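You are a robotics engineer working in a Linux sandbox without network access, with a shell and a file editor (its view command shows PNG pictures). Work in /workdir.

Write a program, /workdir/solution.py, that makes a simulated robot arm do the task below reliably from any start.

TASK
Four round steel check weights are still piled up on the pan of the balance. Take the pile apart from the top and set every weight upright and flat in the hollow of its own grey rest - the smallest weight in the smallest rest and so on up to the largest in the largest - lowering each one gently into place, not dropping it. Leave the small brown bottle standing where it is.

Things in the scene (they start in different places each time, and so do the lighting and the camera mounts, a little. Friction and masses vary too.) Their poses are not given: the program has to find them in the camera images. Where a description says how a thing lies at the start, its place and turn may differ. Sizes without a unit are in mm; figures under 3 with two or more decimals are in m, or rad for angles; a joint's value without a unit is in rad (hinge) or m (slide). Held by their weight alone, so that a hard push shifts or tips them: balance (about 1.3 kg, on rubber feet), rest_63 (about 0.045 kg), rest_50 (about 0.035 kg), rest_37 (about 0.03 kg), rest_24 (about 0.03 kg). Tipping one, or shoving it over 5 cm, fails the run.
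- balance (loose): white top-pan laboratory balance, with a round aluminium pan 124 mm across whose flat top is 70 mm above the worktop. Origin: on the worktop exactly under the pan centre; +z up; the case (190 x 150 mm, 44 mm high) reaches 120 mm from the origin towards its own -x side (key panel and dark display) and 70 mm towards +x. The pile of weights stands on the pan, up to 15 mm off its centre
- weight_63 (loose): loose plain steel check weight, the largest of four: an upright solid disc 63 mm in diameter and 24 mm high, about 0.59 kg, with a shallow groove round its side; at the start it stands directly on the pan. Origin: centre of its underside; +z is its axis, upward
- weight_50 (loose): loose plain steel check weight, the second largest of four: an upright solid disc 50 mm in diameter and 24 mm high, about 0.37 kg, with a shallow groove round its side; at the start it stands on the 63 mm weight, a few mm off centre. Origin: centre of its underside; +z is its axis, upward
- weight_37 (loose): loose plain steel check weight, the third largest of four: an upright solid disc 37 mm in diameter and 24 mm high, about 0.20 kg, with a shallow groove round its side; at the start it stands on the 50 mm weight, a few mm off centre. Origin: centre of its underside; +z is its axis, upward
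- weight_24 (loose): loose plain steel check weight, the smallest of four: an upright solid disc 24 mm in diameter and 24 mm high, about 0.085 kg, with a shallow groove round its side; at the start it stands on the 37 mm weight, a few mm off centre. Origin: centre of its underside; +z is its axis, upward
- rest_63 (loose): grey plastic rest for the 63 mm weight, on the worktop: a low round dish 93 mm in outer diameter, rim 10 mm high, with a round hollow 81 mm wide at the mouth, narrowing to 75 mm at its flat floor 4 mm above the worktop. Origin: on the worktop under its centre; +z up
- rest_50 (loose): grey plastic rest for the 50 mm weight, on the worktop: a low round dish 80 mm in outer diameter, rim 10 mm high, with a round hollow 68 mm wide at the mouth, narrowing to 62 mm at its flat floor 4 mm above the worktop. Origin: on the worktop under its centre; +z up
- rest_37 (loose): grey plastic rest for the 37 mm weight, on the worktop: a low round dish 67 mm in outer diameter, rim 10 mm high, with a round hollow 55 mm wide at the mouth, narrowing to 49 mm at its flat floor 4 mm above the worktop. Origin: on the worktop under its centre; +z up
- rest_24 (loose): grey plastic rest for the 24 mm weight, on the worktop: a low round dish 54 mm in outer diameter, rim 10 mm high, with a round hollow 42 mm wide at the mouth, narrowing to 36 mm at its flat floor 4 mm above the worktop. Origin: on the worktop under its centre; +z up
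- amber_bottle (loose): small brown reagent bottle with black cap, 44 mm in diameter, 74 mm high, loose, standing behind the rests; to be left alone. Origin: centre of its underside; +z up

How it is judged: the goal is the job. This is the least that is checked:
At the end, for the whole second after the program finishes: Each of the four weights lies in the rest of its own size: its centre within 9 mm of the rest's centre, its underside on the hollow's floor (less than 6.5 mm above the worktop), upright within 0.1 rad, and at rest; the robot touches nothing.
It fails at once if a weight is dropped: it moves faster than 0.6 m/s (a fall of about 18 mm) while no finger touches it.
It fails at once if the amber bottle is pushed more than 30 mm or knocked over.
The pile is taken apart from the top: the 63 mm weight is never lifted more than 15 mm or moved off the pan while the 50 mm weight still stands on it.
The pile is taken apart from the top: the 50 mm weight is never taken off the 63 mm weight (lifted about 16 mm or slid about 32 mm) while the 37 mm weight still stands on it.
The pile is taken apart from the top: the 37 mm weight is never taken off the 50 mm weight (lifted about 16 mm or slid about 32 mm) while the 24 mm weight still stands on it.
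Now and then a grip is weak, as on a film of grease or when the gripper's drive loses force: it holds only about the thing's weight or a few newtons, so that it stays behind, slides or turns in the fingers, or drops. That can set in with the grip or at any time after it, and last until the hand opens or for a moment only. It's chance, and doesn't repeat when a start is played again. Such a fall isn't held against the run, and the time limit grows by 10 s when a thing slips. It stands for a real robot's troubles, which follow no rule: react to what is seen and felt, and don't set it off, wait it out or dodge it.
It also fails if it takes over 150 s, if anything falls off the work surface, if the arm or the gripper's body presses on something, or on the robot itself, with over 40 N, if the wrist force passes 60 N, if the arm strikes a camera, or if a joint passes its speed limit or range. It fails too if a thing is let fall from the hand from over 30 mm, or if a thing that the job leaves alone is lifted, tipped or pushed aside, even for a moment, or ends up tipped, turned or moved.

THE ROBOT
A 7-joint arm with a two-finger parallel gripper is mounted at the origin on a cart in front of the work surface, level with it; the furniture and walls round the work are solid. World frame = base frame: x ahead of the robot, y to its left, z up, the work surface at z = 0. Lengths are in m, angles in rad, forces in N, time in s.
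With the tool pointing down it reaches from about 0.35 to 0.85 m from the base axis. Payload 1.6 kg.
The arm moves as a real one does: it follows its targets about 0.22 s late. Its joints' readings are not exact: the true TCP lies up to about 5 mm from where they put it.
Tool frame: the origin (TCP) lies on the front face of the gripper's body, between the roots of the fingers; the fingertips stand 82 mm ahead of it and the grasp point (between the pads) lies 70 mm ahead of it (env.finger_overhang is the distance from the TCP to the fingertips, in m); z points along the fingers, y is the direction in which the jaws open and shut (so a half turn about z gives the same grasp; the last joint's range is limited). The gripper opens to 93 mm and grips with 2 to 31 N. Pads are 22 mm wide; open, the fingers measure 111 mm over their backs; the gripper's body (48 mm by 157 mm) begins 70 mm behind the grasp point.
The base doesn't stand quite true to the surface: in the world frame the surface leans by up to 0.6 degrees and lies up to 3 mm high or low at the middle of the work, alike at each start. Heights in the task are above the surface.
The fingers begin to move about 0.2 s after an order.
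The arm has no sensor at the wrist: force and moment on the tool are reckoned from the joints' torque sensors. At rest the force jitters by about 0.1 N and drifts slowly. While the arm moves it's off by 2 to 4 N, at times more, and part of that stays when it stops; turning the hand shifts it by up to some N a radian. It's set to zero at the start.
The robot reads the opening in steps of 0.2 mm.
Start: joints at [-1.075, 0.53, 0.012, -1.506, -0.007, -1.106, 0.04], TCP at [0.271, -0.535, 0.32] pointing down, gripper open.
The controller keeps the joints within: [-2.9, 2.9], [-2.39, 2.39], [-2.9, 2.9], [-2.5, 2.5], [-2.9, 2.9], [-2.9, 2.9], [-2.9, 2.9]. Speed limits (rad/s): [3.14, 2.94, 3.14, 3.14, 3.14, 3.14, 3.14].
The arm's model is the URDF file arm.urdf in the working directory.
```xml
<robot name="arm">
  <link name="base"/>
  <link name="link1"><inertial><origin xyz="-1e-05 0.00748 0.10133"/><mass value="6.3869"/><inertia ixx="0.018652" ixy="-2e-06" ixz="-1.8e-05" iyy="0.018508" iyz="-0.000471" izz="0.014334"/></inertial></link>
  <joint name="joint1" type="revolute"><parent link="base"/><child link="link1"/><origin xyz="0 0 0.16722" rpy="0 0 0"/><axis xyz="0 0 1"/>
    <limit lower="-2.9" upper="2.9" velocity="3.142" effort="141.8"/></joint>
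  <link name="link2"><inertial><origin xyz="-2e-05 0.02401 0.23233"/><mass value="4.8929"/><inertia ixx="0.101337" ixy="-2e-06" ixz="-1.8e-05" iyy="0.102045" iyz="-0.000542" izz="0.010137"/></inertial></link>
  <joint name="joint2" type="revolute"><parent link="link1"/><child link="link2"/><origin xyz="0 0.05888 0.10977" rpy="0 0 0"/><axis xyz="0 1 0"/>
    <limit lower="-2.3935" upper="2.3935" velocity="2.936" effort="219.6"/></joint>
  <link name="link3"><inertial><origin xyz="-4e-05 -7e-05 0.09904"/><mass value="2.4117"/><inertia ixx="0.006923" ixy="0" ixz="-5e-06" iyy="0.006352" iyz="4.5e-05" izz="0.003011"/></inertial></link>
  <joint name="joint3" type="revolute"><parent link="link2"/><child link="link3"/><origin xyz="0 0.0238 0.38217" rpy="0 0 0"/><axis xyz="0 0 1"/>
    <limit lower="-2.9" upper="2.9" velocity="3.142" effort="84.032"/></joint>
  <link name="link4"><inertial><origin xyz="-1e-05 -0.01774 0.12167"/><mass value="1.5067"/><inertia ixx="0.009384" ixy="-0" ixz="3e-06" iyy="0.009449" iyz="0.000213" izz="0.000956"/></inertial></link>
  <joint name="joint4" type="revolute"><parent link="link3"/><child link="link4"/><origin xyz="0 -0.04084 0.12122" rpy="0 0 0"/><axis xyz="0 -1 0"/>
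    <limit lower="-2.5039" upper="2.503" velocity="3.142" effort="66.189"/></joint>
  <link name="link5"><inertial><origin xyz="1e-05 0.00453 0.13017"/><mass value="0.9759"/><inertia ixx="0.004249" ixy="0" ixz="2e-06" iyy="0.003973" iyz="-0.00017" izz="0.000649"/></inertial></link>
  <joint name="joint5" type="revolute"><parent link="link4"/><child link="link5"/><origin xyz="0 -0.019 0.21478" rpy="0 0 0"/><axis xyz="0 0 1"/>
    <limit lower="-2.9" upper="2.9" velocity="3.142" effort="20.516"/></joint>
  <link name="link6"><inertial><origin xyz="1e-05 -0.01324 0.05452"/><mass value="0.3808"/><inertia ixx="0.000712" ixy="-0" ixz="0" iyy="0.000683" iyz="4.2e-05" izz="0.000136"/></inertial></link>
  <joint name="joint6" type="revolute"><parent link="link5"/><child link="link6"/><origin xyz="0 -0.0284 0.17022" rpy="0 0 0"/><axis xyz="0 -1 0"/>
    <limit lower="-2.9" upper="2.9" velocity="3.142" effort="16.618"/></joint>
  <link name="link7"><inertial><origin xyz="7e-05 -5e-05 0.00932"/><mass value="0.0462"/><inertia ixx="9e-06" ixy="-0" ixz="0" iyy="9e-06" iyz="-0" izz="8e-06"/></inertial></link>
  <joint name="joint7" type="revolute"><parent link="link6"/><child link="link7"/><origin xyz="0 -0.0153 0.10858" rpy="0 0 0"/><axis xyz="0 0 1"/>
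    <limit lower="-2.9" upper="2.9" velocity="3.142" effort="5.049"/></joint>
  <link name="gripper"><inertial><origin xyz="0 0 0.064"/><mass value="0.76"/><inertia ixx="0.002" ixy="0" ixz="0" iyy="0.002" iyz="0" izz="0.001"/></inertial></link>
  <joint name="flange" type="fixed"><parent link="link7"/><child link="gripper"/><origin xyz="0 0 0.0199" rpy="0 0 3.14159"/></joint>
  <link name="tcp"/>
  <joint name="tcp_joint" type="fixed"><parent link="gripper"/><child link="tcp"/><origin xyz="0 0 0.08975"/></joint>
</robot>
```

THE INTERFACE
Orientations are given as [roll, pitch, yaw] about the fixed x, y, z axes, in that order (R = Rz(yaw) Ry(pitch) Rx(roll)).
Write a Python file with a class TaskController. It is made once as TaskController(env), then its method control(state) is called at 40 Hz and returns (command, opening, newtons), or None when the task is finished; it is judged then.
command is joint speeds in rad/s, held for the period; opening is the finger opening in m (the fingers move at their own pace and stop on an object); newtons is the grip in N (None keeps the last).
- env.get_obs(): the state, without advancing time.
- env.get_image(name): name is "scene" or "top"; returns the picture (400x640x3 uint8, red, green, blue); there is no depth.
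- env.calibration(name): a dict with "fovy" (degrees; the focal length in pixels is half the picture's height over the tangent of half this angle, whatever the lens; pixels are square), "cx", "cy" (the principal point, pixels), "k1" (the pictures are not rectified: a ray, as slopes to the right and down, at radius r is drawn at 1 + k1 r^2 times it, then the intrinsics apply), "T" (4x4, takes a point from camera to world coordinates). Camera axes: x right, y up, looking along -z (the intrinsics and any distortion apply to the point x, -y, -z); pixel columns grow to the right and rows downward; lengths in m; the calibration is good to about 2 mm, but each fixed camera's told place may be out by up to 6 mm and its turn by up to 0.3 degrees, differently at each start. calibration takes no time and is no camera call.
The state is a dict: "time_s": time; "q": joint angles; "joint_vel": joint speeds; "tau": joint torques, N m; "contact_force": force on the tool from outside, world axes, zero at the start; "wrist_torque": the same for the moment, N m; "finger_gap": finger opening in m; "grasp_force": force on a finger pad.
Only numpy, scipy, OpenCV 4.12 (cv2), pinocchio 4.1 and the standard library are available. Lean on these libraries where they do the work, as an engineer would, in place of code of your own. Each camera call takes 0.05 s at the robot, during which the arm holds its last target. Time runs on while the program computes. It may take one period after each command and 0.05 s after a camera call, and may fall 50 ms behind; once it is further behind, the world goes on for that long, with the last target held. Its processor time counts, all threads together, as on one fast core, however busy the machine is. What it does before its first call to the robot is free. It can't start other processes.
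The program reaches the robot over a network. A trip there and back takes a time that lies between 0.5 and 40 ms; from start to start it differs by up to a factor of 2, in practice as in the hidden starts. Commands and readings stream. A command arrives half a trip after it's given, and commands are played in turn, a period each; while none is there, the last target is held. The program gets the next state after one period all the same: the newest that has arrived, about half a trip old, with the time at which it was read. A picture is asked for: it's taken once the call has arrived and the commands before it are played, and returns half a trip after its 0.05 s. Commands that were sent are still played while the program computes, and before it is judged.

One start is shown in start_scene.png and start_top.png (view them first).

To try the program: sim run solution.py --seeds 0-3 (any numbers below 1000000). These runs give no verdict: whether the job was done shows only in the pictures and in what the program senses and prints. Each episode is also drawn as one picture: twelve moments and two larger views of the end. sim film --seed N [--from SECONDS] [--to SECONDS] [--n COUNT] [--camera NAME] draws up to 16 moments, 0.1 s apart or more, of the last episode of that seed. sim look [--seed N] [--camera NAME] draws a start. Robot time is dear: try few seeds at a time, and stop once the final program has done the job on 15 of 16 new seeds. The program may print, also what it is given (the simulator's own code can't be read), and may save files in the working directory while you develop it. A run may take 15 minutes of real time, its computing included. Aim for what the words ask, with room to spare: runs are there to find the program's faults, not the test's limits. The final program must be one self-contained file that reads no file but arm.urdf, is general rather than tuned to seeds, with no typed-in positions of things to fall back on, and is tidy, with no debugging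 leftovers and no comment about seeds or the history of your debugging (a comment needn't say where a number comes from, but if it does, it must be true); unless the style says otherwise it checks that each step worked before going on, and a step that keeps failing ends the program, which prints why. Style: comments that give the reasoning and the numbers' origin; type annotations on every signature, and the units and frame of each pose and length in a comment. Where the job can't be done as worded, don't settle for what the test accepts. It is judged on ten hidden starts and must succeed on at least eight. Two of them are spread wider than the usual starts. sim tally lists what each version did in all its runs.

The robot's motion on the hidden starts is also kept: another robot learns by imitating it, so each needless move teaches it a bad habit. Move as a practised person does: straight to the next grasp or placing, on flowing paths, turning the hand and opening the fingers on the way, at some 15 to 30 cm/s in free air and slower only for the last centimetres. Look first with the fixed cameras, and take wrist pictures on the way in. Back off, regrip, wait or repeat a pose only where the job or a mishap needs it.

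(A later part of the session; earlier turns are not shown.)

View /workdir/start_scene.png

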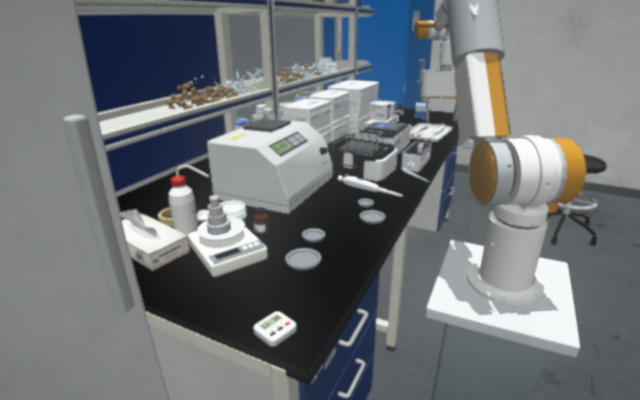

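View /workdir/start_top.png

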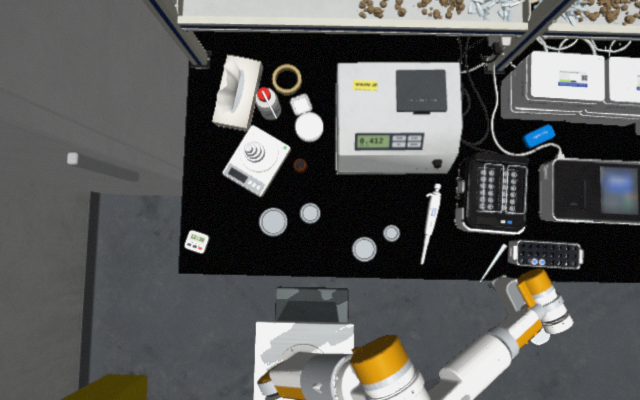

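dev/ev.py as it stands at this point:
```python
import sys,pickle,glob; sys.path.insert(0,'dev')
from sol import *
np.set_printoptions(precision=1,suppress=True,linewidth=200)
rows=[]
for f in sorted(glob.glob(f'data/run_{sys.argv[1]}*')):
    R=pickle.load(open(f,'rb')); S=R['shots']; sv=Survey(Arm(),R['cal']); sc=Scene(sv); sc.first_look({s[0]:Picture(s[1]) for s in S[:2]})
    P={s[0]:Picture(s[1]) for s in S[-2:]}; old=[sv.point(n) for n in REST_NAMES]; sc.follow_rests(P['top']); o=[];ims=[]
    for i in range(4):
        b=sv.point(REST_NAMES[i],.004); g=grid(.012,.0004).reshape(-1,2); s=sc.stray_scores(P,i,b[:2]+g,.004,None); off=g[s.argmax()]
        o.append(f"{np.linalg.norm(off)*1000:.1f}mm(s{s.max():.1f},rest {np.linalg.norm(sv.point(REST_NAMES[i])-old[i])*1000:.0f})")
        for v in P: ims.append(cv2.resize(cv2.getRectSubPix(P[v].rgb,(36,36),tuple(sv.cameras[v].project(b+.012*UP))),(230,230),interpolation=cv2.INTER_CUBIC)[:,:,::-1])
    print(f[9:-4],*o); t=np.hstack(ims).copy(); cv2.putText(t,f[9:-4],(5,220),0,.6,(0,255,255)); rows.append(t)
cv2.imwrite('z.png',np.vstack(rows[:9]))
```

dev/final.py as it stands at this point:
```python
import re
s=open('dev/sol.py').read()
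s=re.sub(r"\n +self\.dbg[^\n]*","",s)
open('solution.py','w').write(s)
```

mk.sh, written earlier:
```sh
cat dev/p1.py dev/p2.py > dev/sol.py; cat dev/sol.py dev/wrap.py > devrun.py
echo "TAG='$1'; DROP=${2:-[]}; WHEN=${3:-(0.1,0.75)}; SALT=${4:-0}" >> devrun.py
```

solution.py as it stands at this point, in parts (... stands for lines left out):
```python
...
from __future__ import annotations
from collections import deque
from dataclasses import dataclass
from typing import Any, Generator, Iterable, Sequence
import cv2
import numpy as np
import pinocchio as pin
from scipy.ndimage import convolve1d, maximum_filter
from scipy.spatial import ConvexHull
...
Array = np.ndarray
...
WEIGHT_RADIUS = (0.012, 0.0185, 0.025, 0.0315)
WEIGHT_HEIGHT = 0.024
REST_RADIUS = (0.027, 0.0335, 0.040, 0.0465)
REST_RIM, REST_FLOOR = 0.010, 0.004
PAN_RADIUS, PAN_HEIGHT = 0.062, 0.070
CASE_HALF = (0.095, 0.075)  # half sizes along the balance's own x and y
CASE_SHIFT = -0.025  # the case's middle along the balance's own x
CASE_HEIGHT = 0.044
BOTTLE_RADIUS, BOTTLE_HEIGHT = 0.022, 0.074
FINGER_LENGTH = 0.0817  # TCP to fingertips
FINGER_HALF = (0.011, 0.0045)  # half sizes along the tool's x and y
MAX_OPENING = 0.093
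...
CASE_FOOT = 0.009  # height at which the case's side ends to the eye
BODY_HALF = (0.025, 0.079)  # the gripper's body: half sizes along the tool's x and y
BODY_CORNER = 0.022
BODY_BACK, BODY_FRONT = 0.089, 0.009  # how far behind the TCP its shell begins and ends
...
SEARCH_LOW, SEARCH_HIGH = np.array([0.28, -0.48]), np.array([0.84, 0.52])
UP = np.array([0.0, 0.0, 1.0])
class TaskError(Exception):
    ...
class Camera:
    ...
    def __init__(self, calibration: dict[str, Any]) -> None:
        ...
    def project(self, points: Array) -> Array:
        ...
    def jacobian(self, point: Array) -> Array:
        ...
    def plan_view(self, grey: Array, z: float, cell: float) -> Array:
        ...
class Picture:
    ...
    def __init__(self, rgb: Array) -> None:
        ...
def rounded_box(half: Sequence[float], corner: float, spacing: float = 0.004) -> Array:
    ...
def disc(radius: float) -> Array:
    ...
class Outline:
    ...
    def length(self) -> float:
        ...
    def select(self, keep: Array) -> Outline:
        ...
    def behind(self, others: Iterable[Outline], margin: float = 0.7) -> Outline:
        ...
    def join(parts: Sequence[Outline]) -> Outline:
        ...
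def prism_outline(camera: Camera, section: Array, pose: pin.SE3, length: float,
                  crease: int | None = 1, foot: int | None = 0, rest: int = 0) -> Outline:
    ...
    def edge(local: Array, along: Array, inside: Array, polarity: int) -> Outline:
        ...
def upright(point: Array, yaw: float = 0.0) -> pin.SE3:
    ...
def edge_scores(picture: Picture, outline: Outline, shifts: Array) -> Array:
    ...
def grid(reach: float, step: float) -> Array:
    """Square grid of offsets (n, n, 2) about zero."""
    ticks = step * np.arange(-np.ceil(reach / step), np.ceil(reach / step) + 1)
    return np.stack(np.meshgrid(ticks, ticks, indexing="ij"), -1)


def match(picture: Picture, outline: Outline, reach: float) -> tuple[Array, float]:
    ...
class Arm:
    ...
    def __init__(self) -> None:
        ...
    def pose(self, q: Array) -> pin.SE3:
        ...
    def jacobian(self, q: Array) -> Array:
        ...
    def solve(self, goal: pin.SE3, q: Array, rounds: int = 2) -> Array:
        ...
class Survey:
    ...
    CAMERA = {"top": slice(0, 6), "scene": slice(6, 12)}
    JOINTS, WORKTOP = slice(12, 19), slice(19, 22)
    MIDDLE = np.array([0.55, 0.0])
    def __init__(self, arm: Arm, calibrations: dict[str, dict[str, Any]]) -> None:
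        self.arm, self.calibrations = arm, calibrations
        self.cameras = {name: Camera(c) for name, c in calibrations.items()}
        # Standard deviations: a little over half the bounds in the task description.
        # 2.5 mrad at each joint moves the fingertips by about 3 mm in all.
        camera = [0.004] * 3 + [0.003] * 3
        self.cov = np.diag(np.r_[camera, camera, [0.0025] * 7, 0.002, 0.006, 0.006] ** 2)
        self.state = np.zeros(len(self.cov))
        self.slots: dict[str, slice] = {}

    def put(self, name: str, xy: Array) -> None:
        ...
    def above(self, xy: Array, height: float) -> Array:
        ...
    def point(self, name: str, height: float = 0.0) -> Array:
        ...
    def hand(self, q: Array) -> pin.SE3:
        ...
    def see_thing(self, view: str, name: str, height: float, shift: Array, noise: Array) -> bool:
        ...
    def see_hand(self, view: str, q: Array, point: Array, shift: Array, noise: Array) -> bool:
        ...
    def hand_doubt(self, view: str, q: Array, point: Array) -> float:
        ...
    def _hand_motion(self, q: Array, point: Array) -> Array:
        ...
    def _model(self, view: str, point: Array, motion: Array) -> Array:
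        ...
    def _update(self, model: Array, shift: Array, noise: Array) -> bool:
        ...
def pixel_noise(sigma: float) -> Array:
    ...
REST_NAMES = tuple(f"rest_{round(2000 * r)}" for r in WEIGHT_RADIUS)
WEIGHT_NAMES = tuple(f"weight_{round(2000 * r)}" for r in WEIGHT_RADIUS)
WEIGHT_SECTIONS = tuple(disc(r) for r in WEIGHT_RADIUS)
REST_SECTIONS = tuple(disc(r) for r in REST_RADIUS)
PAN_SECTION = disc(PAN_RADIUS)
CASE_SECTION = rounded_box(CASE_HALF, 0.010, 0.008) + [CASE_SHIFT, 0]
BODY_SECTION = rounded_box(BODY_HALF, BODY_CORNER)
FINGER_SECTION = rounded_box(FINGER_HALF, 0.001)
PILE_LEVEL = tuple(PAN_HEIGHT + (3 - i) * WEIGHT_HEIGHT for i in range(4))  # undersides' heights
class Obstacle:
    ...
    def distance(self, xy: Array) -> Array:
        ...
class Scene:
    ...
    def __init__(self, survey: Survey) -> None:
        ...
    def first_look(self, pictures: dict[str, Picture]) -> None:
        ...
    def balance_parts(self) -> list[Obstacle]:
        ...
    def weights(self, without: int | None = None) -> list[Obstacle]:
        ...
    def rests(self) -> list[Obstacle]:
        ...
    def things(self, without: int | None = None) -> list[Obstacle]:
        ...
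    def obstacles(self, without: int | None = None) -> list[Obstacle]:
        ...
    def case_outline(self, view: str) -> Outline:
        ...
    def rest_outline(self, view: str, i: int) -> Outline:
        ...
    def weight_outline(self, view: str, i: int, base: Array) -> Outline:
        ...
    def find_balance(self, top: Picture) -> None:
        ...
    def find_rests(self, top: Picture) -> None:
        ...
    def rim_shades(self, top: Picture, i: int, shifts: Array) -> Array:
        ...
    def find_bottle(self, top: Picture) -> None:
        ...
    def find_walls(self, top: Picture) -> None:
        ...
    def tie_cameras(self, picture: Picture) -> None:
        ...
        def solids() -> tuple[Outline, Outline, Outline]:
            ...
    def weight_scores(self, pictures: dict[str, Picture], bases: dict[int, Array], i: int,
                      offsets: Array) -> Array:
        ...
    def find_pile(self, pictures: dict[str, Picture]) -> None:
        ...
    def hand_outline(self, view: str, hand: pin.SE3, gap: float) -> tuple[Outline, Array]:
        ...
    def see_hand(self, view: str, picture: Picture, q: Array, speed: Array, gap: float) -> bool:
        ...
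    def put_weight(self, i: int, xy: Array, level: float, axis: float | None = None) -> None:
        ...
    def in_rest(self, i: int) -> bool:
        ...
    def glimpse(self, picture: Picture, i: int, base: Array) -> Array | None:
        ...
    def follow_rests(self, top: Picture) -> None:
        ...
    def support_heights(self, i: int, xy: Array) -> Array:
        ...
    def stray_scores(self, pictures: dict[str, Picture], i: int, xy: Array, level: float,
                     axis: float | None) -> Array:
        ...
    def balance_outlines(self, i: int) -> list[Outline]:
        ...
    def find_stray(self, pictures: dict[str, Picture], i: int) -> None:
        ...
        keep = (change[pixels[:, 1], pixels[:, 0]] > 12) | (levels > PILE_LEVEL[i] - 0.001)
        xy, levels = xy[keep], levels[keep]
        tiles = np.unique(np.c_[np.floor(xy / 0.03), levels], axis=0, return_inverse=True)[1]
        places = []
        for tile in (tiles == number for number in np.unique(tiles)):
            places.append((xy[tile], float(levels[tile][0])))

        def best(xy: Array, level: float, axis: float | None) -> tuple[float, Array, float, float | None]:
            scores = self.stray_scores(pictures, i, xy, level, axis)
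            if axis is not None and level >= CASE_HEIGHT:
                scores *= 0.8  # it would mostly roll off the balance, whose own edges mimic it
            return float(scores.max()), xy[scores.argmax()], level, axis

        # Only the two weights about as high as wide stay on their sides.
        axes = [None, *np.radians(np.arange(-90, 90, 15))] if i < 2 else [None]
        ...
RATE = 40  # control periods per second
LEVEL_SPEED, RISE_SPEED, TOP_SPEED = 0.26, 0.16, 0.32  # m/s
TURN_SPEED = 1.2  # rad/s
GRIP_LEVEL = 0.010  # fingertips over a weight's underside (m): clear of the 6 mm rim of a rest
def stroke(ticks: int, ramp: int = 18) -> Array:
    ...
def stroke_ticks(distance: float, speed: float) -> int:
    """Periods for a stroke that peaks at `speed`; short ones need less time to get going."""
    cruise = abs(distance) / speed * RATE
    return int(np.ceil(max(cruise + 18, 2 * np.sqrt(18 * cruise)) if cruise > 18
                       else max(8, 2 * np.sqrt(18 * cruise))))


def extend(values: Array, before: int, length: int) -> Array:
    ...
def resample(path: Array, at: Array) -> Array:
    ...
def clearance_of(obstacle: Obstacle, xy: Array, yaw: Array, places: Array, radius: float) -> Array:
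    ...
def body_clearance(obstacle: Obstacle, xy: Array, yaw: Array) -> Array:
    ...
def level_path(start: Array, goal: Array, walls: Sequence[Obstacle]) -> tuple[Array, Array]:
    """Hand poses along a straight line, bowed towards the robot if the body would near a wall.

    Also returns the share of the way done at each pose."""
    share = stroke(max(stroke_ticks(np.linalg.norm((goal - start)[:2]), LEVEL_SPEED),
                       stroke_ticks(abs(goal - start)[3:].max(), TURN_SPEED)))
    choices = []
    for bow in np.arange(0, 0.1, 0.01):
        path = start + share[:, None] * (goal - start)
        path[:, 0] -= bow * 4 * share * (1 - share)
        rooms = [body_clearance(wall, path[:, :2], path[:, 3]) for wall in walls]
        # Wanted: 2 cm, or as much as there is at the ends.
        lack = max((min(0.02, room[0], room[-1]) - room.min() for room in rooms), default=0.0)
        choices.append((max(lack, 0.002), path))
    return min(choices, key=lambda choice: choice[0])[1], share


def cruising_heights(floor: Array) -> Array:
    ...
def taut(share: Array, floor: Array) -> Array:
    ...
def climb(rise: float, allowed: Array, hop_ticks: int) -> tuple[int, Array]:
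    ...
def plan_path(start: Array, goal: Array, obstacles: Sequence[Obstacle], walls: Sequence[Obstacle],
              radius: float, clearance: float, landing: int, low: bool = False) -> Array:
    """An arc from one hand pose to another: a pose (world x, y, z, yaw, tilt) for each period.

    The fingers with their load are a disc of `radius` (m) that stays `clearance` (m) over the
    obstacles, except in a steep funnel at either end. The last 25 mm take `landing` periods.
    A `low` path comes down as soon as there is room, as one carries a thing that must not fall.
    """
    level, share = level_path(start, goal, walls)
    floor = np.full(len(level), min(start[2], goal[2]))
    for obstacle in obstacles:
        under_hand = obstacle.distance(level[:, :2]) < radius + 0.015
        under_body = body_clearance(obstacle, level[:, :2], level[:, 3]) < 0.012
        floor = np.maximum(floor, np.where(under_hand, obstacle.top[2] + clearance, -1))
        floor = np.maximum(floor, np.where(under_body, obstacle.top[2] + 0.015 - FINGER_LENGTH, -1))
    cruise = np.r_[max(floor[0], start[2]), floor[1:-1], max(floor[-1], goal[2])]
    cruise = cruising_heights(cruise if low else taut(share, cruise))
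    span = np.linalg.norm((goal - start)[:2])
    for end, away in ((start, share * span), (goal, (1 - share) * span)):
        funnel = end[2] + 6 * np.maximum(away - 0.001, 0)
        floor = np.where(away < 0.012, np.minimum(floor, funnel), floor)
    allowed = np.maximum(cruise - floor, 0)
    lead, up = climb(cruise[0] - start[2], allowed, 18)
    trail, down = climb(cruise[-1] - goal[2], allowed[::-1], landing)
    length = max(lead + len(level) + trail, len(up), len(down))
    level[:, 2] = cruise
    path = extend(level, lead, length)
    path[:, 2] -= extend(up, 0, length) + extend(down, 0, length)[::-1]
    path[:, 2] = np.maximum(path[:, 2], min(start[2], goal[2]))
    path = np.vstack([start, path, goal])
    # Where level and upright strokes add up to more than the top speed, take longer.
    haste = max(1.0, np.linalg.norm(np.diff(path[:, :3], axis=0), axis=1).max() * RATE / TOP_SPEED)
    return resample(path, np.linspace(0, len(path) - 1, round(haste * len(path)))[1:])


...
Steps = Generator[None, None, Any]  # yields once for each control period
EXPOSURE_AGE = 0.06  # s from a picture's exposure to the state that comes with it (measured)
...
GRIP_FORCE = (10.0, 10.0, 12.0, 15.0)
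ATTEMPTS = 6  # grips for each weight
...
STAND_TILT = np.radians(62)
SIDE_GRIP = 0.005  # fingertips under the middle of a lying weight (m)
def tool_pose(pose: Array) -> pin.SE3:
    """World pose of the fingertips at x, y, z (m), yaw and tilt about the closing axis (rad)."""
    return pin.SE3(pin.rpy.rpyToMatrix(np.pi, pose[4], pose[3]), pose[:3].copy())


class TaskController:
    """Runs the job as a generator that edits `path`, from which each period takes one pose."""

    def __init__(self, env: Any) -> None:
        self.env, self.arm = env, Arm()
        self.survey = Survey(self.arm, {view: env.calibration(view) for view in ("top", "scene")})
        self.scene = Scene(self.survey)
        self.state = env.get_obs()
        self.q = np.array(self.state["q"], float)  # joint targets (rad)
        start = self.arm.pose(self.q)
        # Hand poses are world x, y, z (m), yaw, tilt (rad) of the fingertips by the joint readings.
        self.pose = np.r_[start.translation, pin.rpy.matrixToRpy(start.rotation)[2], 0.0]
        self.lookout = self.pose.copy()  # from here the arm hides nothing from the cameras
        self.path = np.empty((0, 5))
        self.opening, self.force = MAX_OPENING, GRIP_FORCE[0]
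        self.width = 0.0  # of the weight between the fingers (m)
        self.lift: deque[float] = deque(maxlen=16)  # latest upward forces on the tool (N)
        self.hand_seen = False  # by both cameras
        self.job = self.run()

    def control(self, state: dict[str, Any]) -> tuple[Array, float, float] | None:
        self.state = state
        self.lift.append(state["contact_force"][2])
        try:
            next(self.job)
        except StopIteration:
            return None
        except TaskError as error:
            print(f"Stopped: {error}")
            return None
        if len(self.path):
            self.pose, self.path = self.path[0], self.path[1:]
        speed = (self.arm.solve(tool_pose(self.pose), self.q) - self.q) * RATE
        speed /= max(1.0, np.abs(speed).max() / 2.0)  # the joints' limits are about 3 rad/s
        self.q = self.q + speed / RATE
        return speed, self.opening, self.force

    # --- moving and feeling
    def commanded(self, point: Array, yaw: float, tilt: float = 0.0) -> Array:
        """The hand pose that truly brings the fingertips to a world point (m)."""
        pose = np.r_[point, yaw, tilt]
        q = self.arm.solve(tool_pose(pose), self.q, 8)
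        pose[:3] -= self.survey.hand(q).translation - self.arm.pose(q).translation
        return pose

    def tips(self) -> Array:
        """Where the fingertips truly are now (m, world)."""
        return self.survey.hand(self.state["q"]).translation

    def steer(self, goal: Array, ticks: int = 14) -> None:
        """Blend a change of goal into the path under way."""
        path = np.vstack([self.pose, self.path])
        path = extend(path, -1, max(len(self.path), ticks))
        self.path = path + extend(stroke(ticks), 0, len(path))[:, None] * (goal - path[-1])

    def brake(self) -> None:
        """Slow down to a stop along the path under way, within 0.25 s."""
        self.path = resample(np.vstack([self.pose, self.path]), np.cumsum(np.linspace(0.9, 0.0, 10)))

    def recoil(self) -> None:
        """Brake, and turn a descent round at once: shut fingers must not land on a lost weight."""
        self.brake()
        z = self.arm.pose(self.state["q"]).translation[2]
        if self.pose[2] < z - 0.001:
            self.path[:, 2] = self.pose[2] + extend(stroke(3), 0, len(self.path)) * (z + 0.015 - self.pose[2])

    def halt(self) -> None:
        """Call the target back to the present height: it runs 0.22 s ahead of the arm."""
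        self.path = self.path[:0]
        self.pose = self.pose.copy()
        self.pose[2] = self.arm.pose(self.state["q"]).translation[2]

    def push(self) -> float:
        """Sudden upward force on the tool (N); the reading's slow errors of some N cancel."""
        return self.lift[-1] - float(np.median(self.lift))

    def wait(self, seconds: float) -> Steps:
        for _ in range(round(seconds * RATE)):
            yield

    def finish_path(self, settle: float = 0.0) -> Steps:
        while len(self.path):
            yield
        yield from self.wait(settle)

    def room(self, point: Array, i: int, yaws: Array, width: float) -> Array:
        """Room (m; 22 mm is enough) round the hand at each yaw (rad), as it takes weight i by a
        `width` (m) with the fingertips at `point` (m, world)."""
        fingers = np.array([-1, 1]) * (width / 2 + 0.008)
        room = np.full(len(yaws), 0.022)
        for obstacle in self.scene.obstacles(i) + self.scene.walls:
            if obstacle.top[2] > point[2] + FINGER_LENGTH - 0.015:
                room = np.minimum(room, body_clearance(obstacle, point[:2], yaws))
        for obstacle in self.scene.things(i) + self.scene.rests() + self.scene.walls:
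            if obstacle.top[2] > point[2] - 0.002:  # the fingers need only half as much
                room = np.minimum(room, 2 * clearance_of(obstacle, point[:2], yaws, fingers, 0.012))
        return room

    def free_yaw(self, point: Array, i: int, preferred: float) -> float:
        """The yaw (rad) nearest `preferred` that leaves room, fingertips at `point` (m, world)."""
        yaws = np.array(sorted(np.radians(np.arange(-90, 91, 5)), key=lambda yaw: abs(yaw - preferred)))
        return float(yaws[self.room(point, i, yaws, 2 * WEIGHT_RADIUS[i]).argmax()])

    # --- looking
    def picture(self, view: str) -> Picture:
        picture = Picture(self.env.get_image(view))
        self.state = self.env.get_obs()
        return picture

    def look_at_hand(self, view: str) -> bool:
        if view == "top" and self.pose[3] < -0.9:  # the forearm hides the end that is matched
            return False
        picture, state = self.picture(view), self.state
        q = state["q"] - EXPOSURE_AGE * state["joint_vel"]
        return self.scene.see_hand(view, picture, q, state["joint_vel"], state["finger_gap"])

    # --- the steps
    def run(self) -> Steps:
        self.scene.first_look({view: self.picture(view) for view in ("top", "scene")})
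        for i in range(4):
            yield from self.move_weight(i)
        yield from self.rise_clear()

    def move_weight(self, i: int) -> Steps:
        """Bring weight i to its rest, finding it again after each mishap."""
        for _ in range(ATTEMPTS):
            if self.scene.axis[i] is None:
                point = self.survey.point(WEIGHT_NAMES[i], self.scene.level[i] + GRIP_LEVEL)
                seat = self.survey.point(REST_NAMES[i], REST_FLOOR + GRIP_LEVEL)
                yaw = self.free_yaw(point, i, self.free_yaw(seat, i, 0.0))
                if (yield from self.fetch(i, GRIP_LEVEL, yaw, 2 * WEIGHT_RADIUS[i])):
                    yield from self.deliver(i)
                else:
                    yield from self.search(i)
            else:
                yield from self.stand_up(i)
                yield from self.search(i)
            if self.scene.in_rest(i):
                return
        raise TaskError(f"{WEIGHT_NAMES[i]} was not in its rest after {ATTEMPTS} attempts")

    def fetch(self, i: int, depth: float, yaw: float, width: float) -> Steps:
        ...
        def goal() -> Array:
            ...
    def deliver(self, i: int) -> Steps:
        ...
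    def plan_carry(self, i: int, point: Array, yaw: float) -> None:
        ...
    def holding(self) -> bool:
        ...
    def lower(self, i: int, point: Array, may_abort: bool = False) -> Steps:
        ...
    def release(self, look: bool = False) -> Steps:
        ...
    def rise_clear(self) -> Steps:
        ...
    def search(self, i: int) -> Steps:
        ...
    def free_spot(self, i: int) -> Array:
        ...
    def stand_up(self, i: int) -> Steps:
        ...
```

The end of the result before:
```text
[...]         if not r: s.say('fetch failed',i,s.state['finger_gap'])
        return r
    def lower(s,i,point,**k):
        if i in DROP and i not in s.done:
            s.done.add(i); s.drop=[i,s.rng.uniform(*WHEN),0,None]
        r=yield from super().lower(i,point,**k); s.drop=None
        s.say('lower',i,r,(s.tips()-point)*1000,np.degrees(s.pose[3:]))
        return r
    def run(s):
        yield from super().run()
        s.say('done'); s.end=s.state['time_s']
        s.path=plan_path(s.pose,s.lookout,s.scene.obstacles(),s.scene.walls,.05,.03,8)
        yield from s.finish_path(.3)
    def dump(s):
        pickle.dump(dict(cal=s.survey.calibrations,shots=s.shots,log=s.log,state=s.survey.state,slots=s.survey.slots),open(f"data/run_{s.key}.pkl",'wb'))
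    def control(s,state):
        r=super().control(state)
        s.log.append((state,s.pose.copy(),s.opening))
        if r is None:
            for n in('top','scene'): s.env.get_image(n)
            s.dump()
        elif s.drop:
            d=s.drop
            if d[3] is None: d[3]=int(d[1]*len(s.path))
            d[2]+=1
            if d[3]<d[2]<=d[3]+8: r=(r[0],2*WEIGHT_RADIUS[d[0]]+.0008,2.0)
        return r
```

```bash
cd /workdir; sh mk.sh e; sim run devrun.py --seeds 5,20,24 2>&1 | tail -50; python3 dev/ev.py e
```

```text
seed 5: ran (31.47 s, 0.21 s of it while the program computed)
  peaks (forces smoothed over 0.04 s; joint_speed as a share of its limit): {'wrist_N': 10.61, 'joint_speed': 0.31}
  printed:
    key e87514
    8.7 lower 0 seated [ 0.3 -0.8 -1.4] [0. 0.]
    14.6 lower 1 seated [ 0.7  0.  -0.4] [0. 0.]
    20.2 lower 2 seated [ 0.7 -0.1 -0.1] [-40.   0.]
    26.7 lower 3 seated [ 0.3 -0.4 -1.8] [0. 0.]
    27.9 done
seed 20: ran (28.69 s, 0.2 s of it while the program computed)
  peaks (forces smoothed over 0.04 s; joint_speed as a share of its limit): {'wrist_N': 13.57, 'joint_speed': 0.21}
  printed:
    key e87892
    7.3 lower 0 seated [0.8 0.  0.8] [0. 0.]
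    13.0 lower 1 seated [ 0.5 -0.5  0.9] [0. 0.]
    18.6 lower 2 seated [ 0.8 -0.1  0.5] [0. 0.]
    24.0 lower 3 seated [ 0.6 -0.6  0.7] [0. 0.]
    25.2 done
seed 24: ran (29.7 s, 0.2 s of it while the program computed)
  peaks (forces smoothed over 0.04 s; joint_speed as a share of its limit): {'wrist_N': 13.09, 'joint_speed': 0.24}
  printed:
    key e09462
    8.1 lower 0 seated [ 0.4 -0.6 -1.1] [0. 0.]
    14.1 lower 1 seated [ 0.7 -0.2 -0.4] [0. 0.]
    19.2 lower 2 seated [ 0.8  0.  -0.2] [0. 0.]
    24.0 lower 3 seated [ 0.7 -0.1  0.2] [0. 0.]
    25.2 done
seed 5 drawn, picture: /workdir/pics/film_81_5.png
seed 20 drawn, picture: /workdir/pics/film_81_20.png
seed 24 drawn, picture: /workdir/pics/film_81_24.png
3 run
e09462 2.0mm(s4.7,rest 0) 2.5mm(s5.0,rest 0) 2.7mm(s5.3,rest 0) 1.4mm(s5.4,rest 0)
e87514 2.2mm(s4.6,rest 0) 0.9mm(s5.1,rest 0) 1.8mm(s5.2,rest 0) 2.0mm(s5.4,rest 0)
e87892 0.4mm(s5.9,rest 0) 2.5mm(s5.4,rest 0) 2.4mm(s3.6,rest 0) 0.4mm(s3.5,rest 0)
```

```bash
cd /workdir; python3 - <<'E'
s=open('dev/p2.py').read()
s=s.replace('''        for _ in range(ATTEMPTS):
            if self.scene.axis''','''        for attempt in range(1, ATTEMPTS + 1):
            if self.scene.axis''')
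s=s.replace('''            if self.scene.in_rest(i):
                return
        raise''','''            if self.scene.in_rest(i):
                print(f"{WEIGHT_NAMES[i]} is in its rest (attempt {attempt})")
                return
        raise''')
s=s.replace('''    return int(np.ceil(max(cruise + 18, 2 * np.sqrt(18 * cruise)) if cruise > 18
                       else max(8, 2 * np.sqrt(18 * cruise))))''','''    return int(np.ceil(cruise + 18 if cruise > 18 else max(8, 2 * np.sqrt(18 * cruise))))''')
s=s.replace('''    """Periods for a stroke that peaks at `speed`; short ones need less time to get going."""''','''    """Periods for a stroke (m or rad) that peaks at `speed` (per s); short ones get going sooner."""''')
s=s.replace('''        """Blend a change of goal into the path under way."""''','''        """Blend a change of goal (a hand pose) into the path under way."""''')
s=s.replace('''    def finish_path(self, settle: float = 0.0) -> Steps:
''','''    def finish_path(self, settle: float = 0.0) -> Steps:
        """Play the path to its end and give the lagging arm `settle` seconds more."""
''')
s=s.replace('''    def look_at_hand(self, view: str) -> bool:
''','''    def look_at_hand(self, view: str) -> bool:
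        """Tie the joint readings to a fixed camera; returns whether the hand was matched."""
''')
s=s.replace('''    def picture(self, view: str) -> Picture:
''','''    def picture(self, view: str) -> Picture:
        """Take a picture, and with it the state that is nearest in time."""
''')
s=s.replace('''    """Hand poses along a straight line, bowed towards the robot if the body would near a wall.
''','''    """Hand poses (world x, y, z in m; yaw, tilt in rad) along a straight line, bowed towards
    the robot if the body would near a wall.
''')
s=s.replace('''def run(self) -> Steps:
''','''def run(self) -> Steps:
        """The smallest weight is on top, so the order of size takes the pile apart from the top."""
''')
s=s.replace('''    """An arc from one hand pose to another: a pose (world x, y, z, yaw, tilt) for each period.
''','''    """An arc between two hand poses (world x, y, z in m; yaw, tilt in rad): one for each period.
''')
open('dev/p2.py','w').write(s)
s=open('dev/p1.py').read()
s=s.replace("a little over half the bounds in the task description","about 0.6 of the bounds in the task description")
s=s.replace('''    """Square grid of offsets (n, n, 2) about zero."""''','''    """Square grid of offsets (n, n, 2) about zero, in the unit of `reach` and `step`."""''')
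s=s.replace('''def best(xy: Array, level: float, axis: float | None) -> tuple[float, Array, float, float | None]:
''','''def best(xy: Array, level: float, axis: float | None) -> tuple[float, Array, float, float | None]:
            """The best of some world x, y (m): its score, x, y, height (m) and axis (rad)."""
''')
open('dev/p1.py','w').write(s)
E
sh mk.sh f; python3 dev/final.py; grep -n dbg solution.py; python3 -m pyflakes solution.py 2>&1 | head; python3 - <<'E'
import ast,re
s=open('/workdir/solution.py').read();t=ast.parse(s)
for n in ast.walk(t):
    if isinstance(n,ast.FunctionDef):
        if n.returns is None or any(a.annotation is None and a.arg!='self' for a in n.args.args): print('ann',n.name)
        if len(re.findall(r'\b'+n.name+r'\b',s))<2: print('unused',n.name)
for w in set(re.findall(r'\b[A-Z][A-Z_]{2,}\b',s)):
    if len(re.findall(r'\b'+w+r'\b',s))<2: print(w)
print(max(map(len,s.splitlines())))
E
sim run solution.py --seeds 100-103 2>&1 | tail -50
```

```text
LOCAL_WORLD_ALIGNED
TM_CCOEFF_NORMED
MORPH_OPEN
OP_FRAME
BORDER_CONSTANT
INTER_LINEAR
TM_CCORR
110
seed 100: ran (26.69 s, 0.19 s of it while the program computed)
  peaks (forces smoothed over 0.04 s; joint_speed as a share of its limit): {'wrist_N': 13.19, 'joint_speed': 0.26}
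  printed:
    weight_24 is in its rest (attempt 1)
    weight_37 is in its rest (attempt 1)
    weight_50 is in its rest (attempt 1)
    weight_63 is in its rest (attempt 1)
seed 101: ran (30.31 s, 0.2 s of it while the program computed)
  peaks (forces smoothed over 0.04 s; joint_speed as a share of its limit): {'wrist_N': 11.05, 'joint_speed': 0.24}
  printed:
    weight_24 is in its rest (attempt 1)
    weight_37 is in its rest (attempt 1)
    weight_50 is in its rest (attempt 1)
    weight_63 is in its rest (attempt 1)
seed 102: ran (30.1 s, 0.19 s of it while the program computed)
  peaks (forces smoothed over 0.04 s; joint_speed as a share of its limit): {'wrist_N': 13.51, 'joint_speed': 0.19}
  printed:
    weight_24 is in its rest (attempt 1)
    weight_37 is in its rest (attempt 2)
    weight_50 is in its rest (attempt 1)
    weight_63 is in its rest (attempt 1)
seed 103: ran (31.7 s, 0.19 s of it while the program computed)
  peaks (forces smoothed over 0.04 s; joint_speed as a share of its limit): {'wrist_N': 11.95, 'joint_speed': 0.2}
  printed:
    weight_24 is in its rest (attempt 1)
    weight_37 is in its rest (attempt 1)
    weight_50 is in its rest (attempt 1)
    weight_63 is in its rest (attempt 1)
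seed 100 drawn, picture: /workdir/pics/film_85_100.png
seed 101 drawn, picture: /workdir/pics/film_85_101.png
seed 102 drawn, picture: /workdir/pics/film_85_102.png
seed 103 drawn, picture: /workdir/pics/film_85_103.png
4 run
```

View /workdir/pics/film_85_102.png

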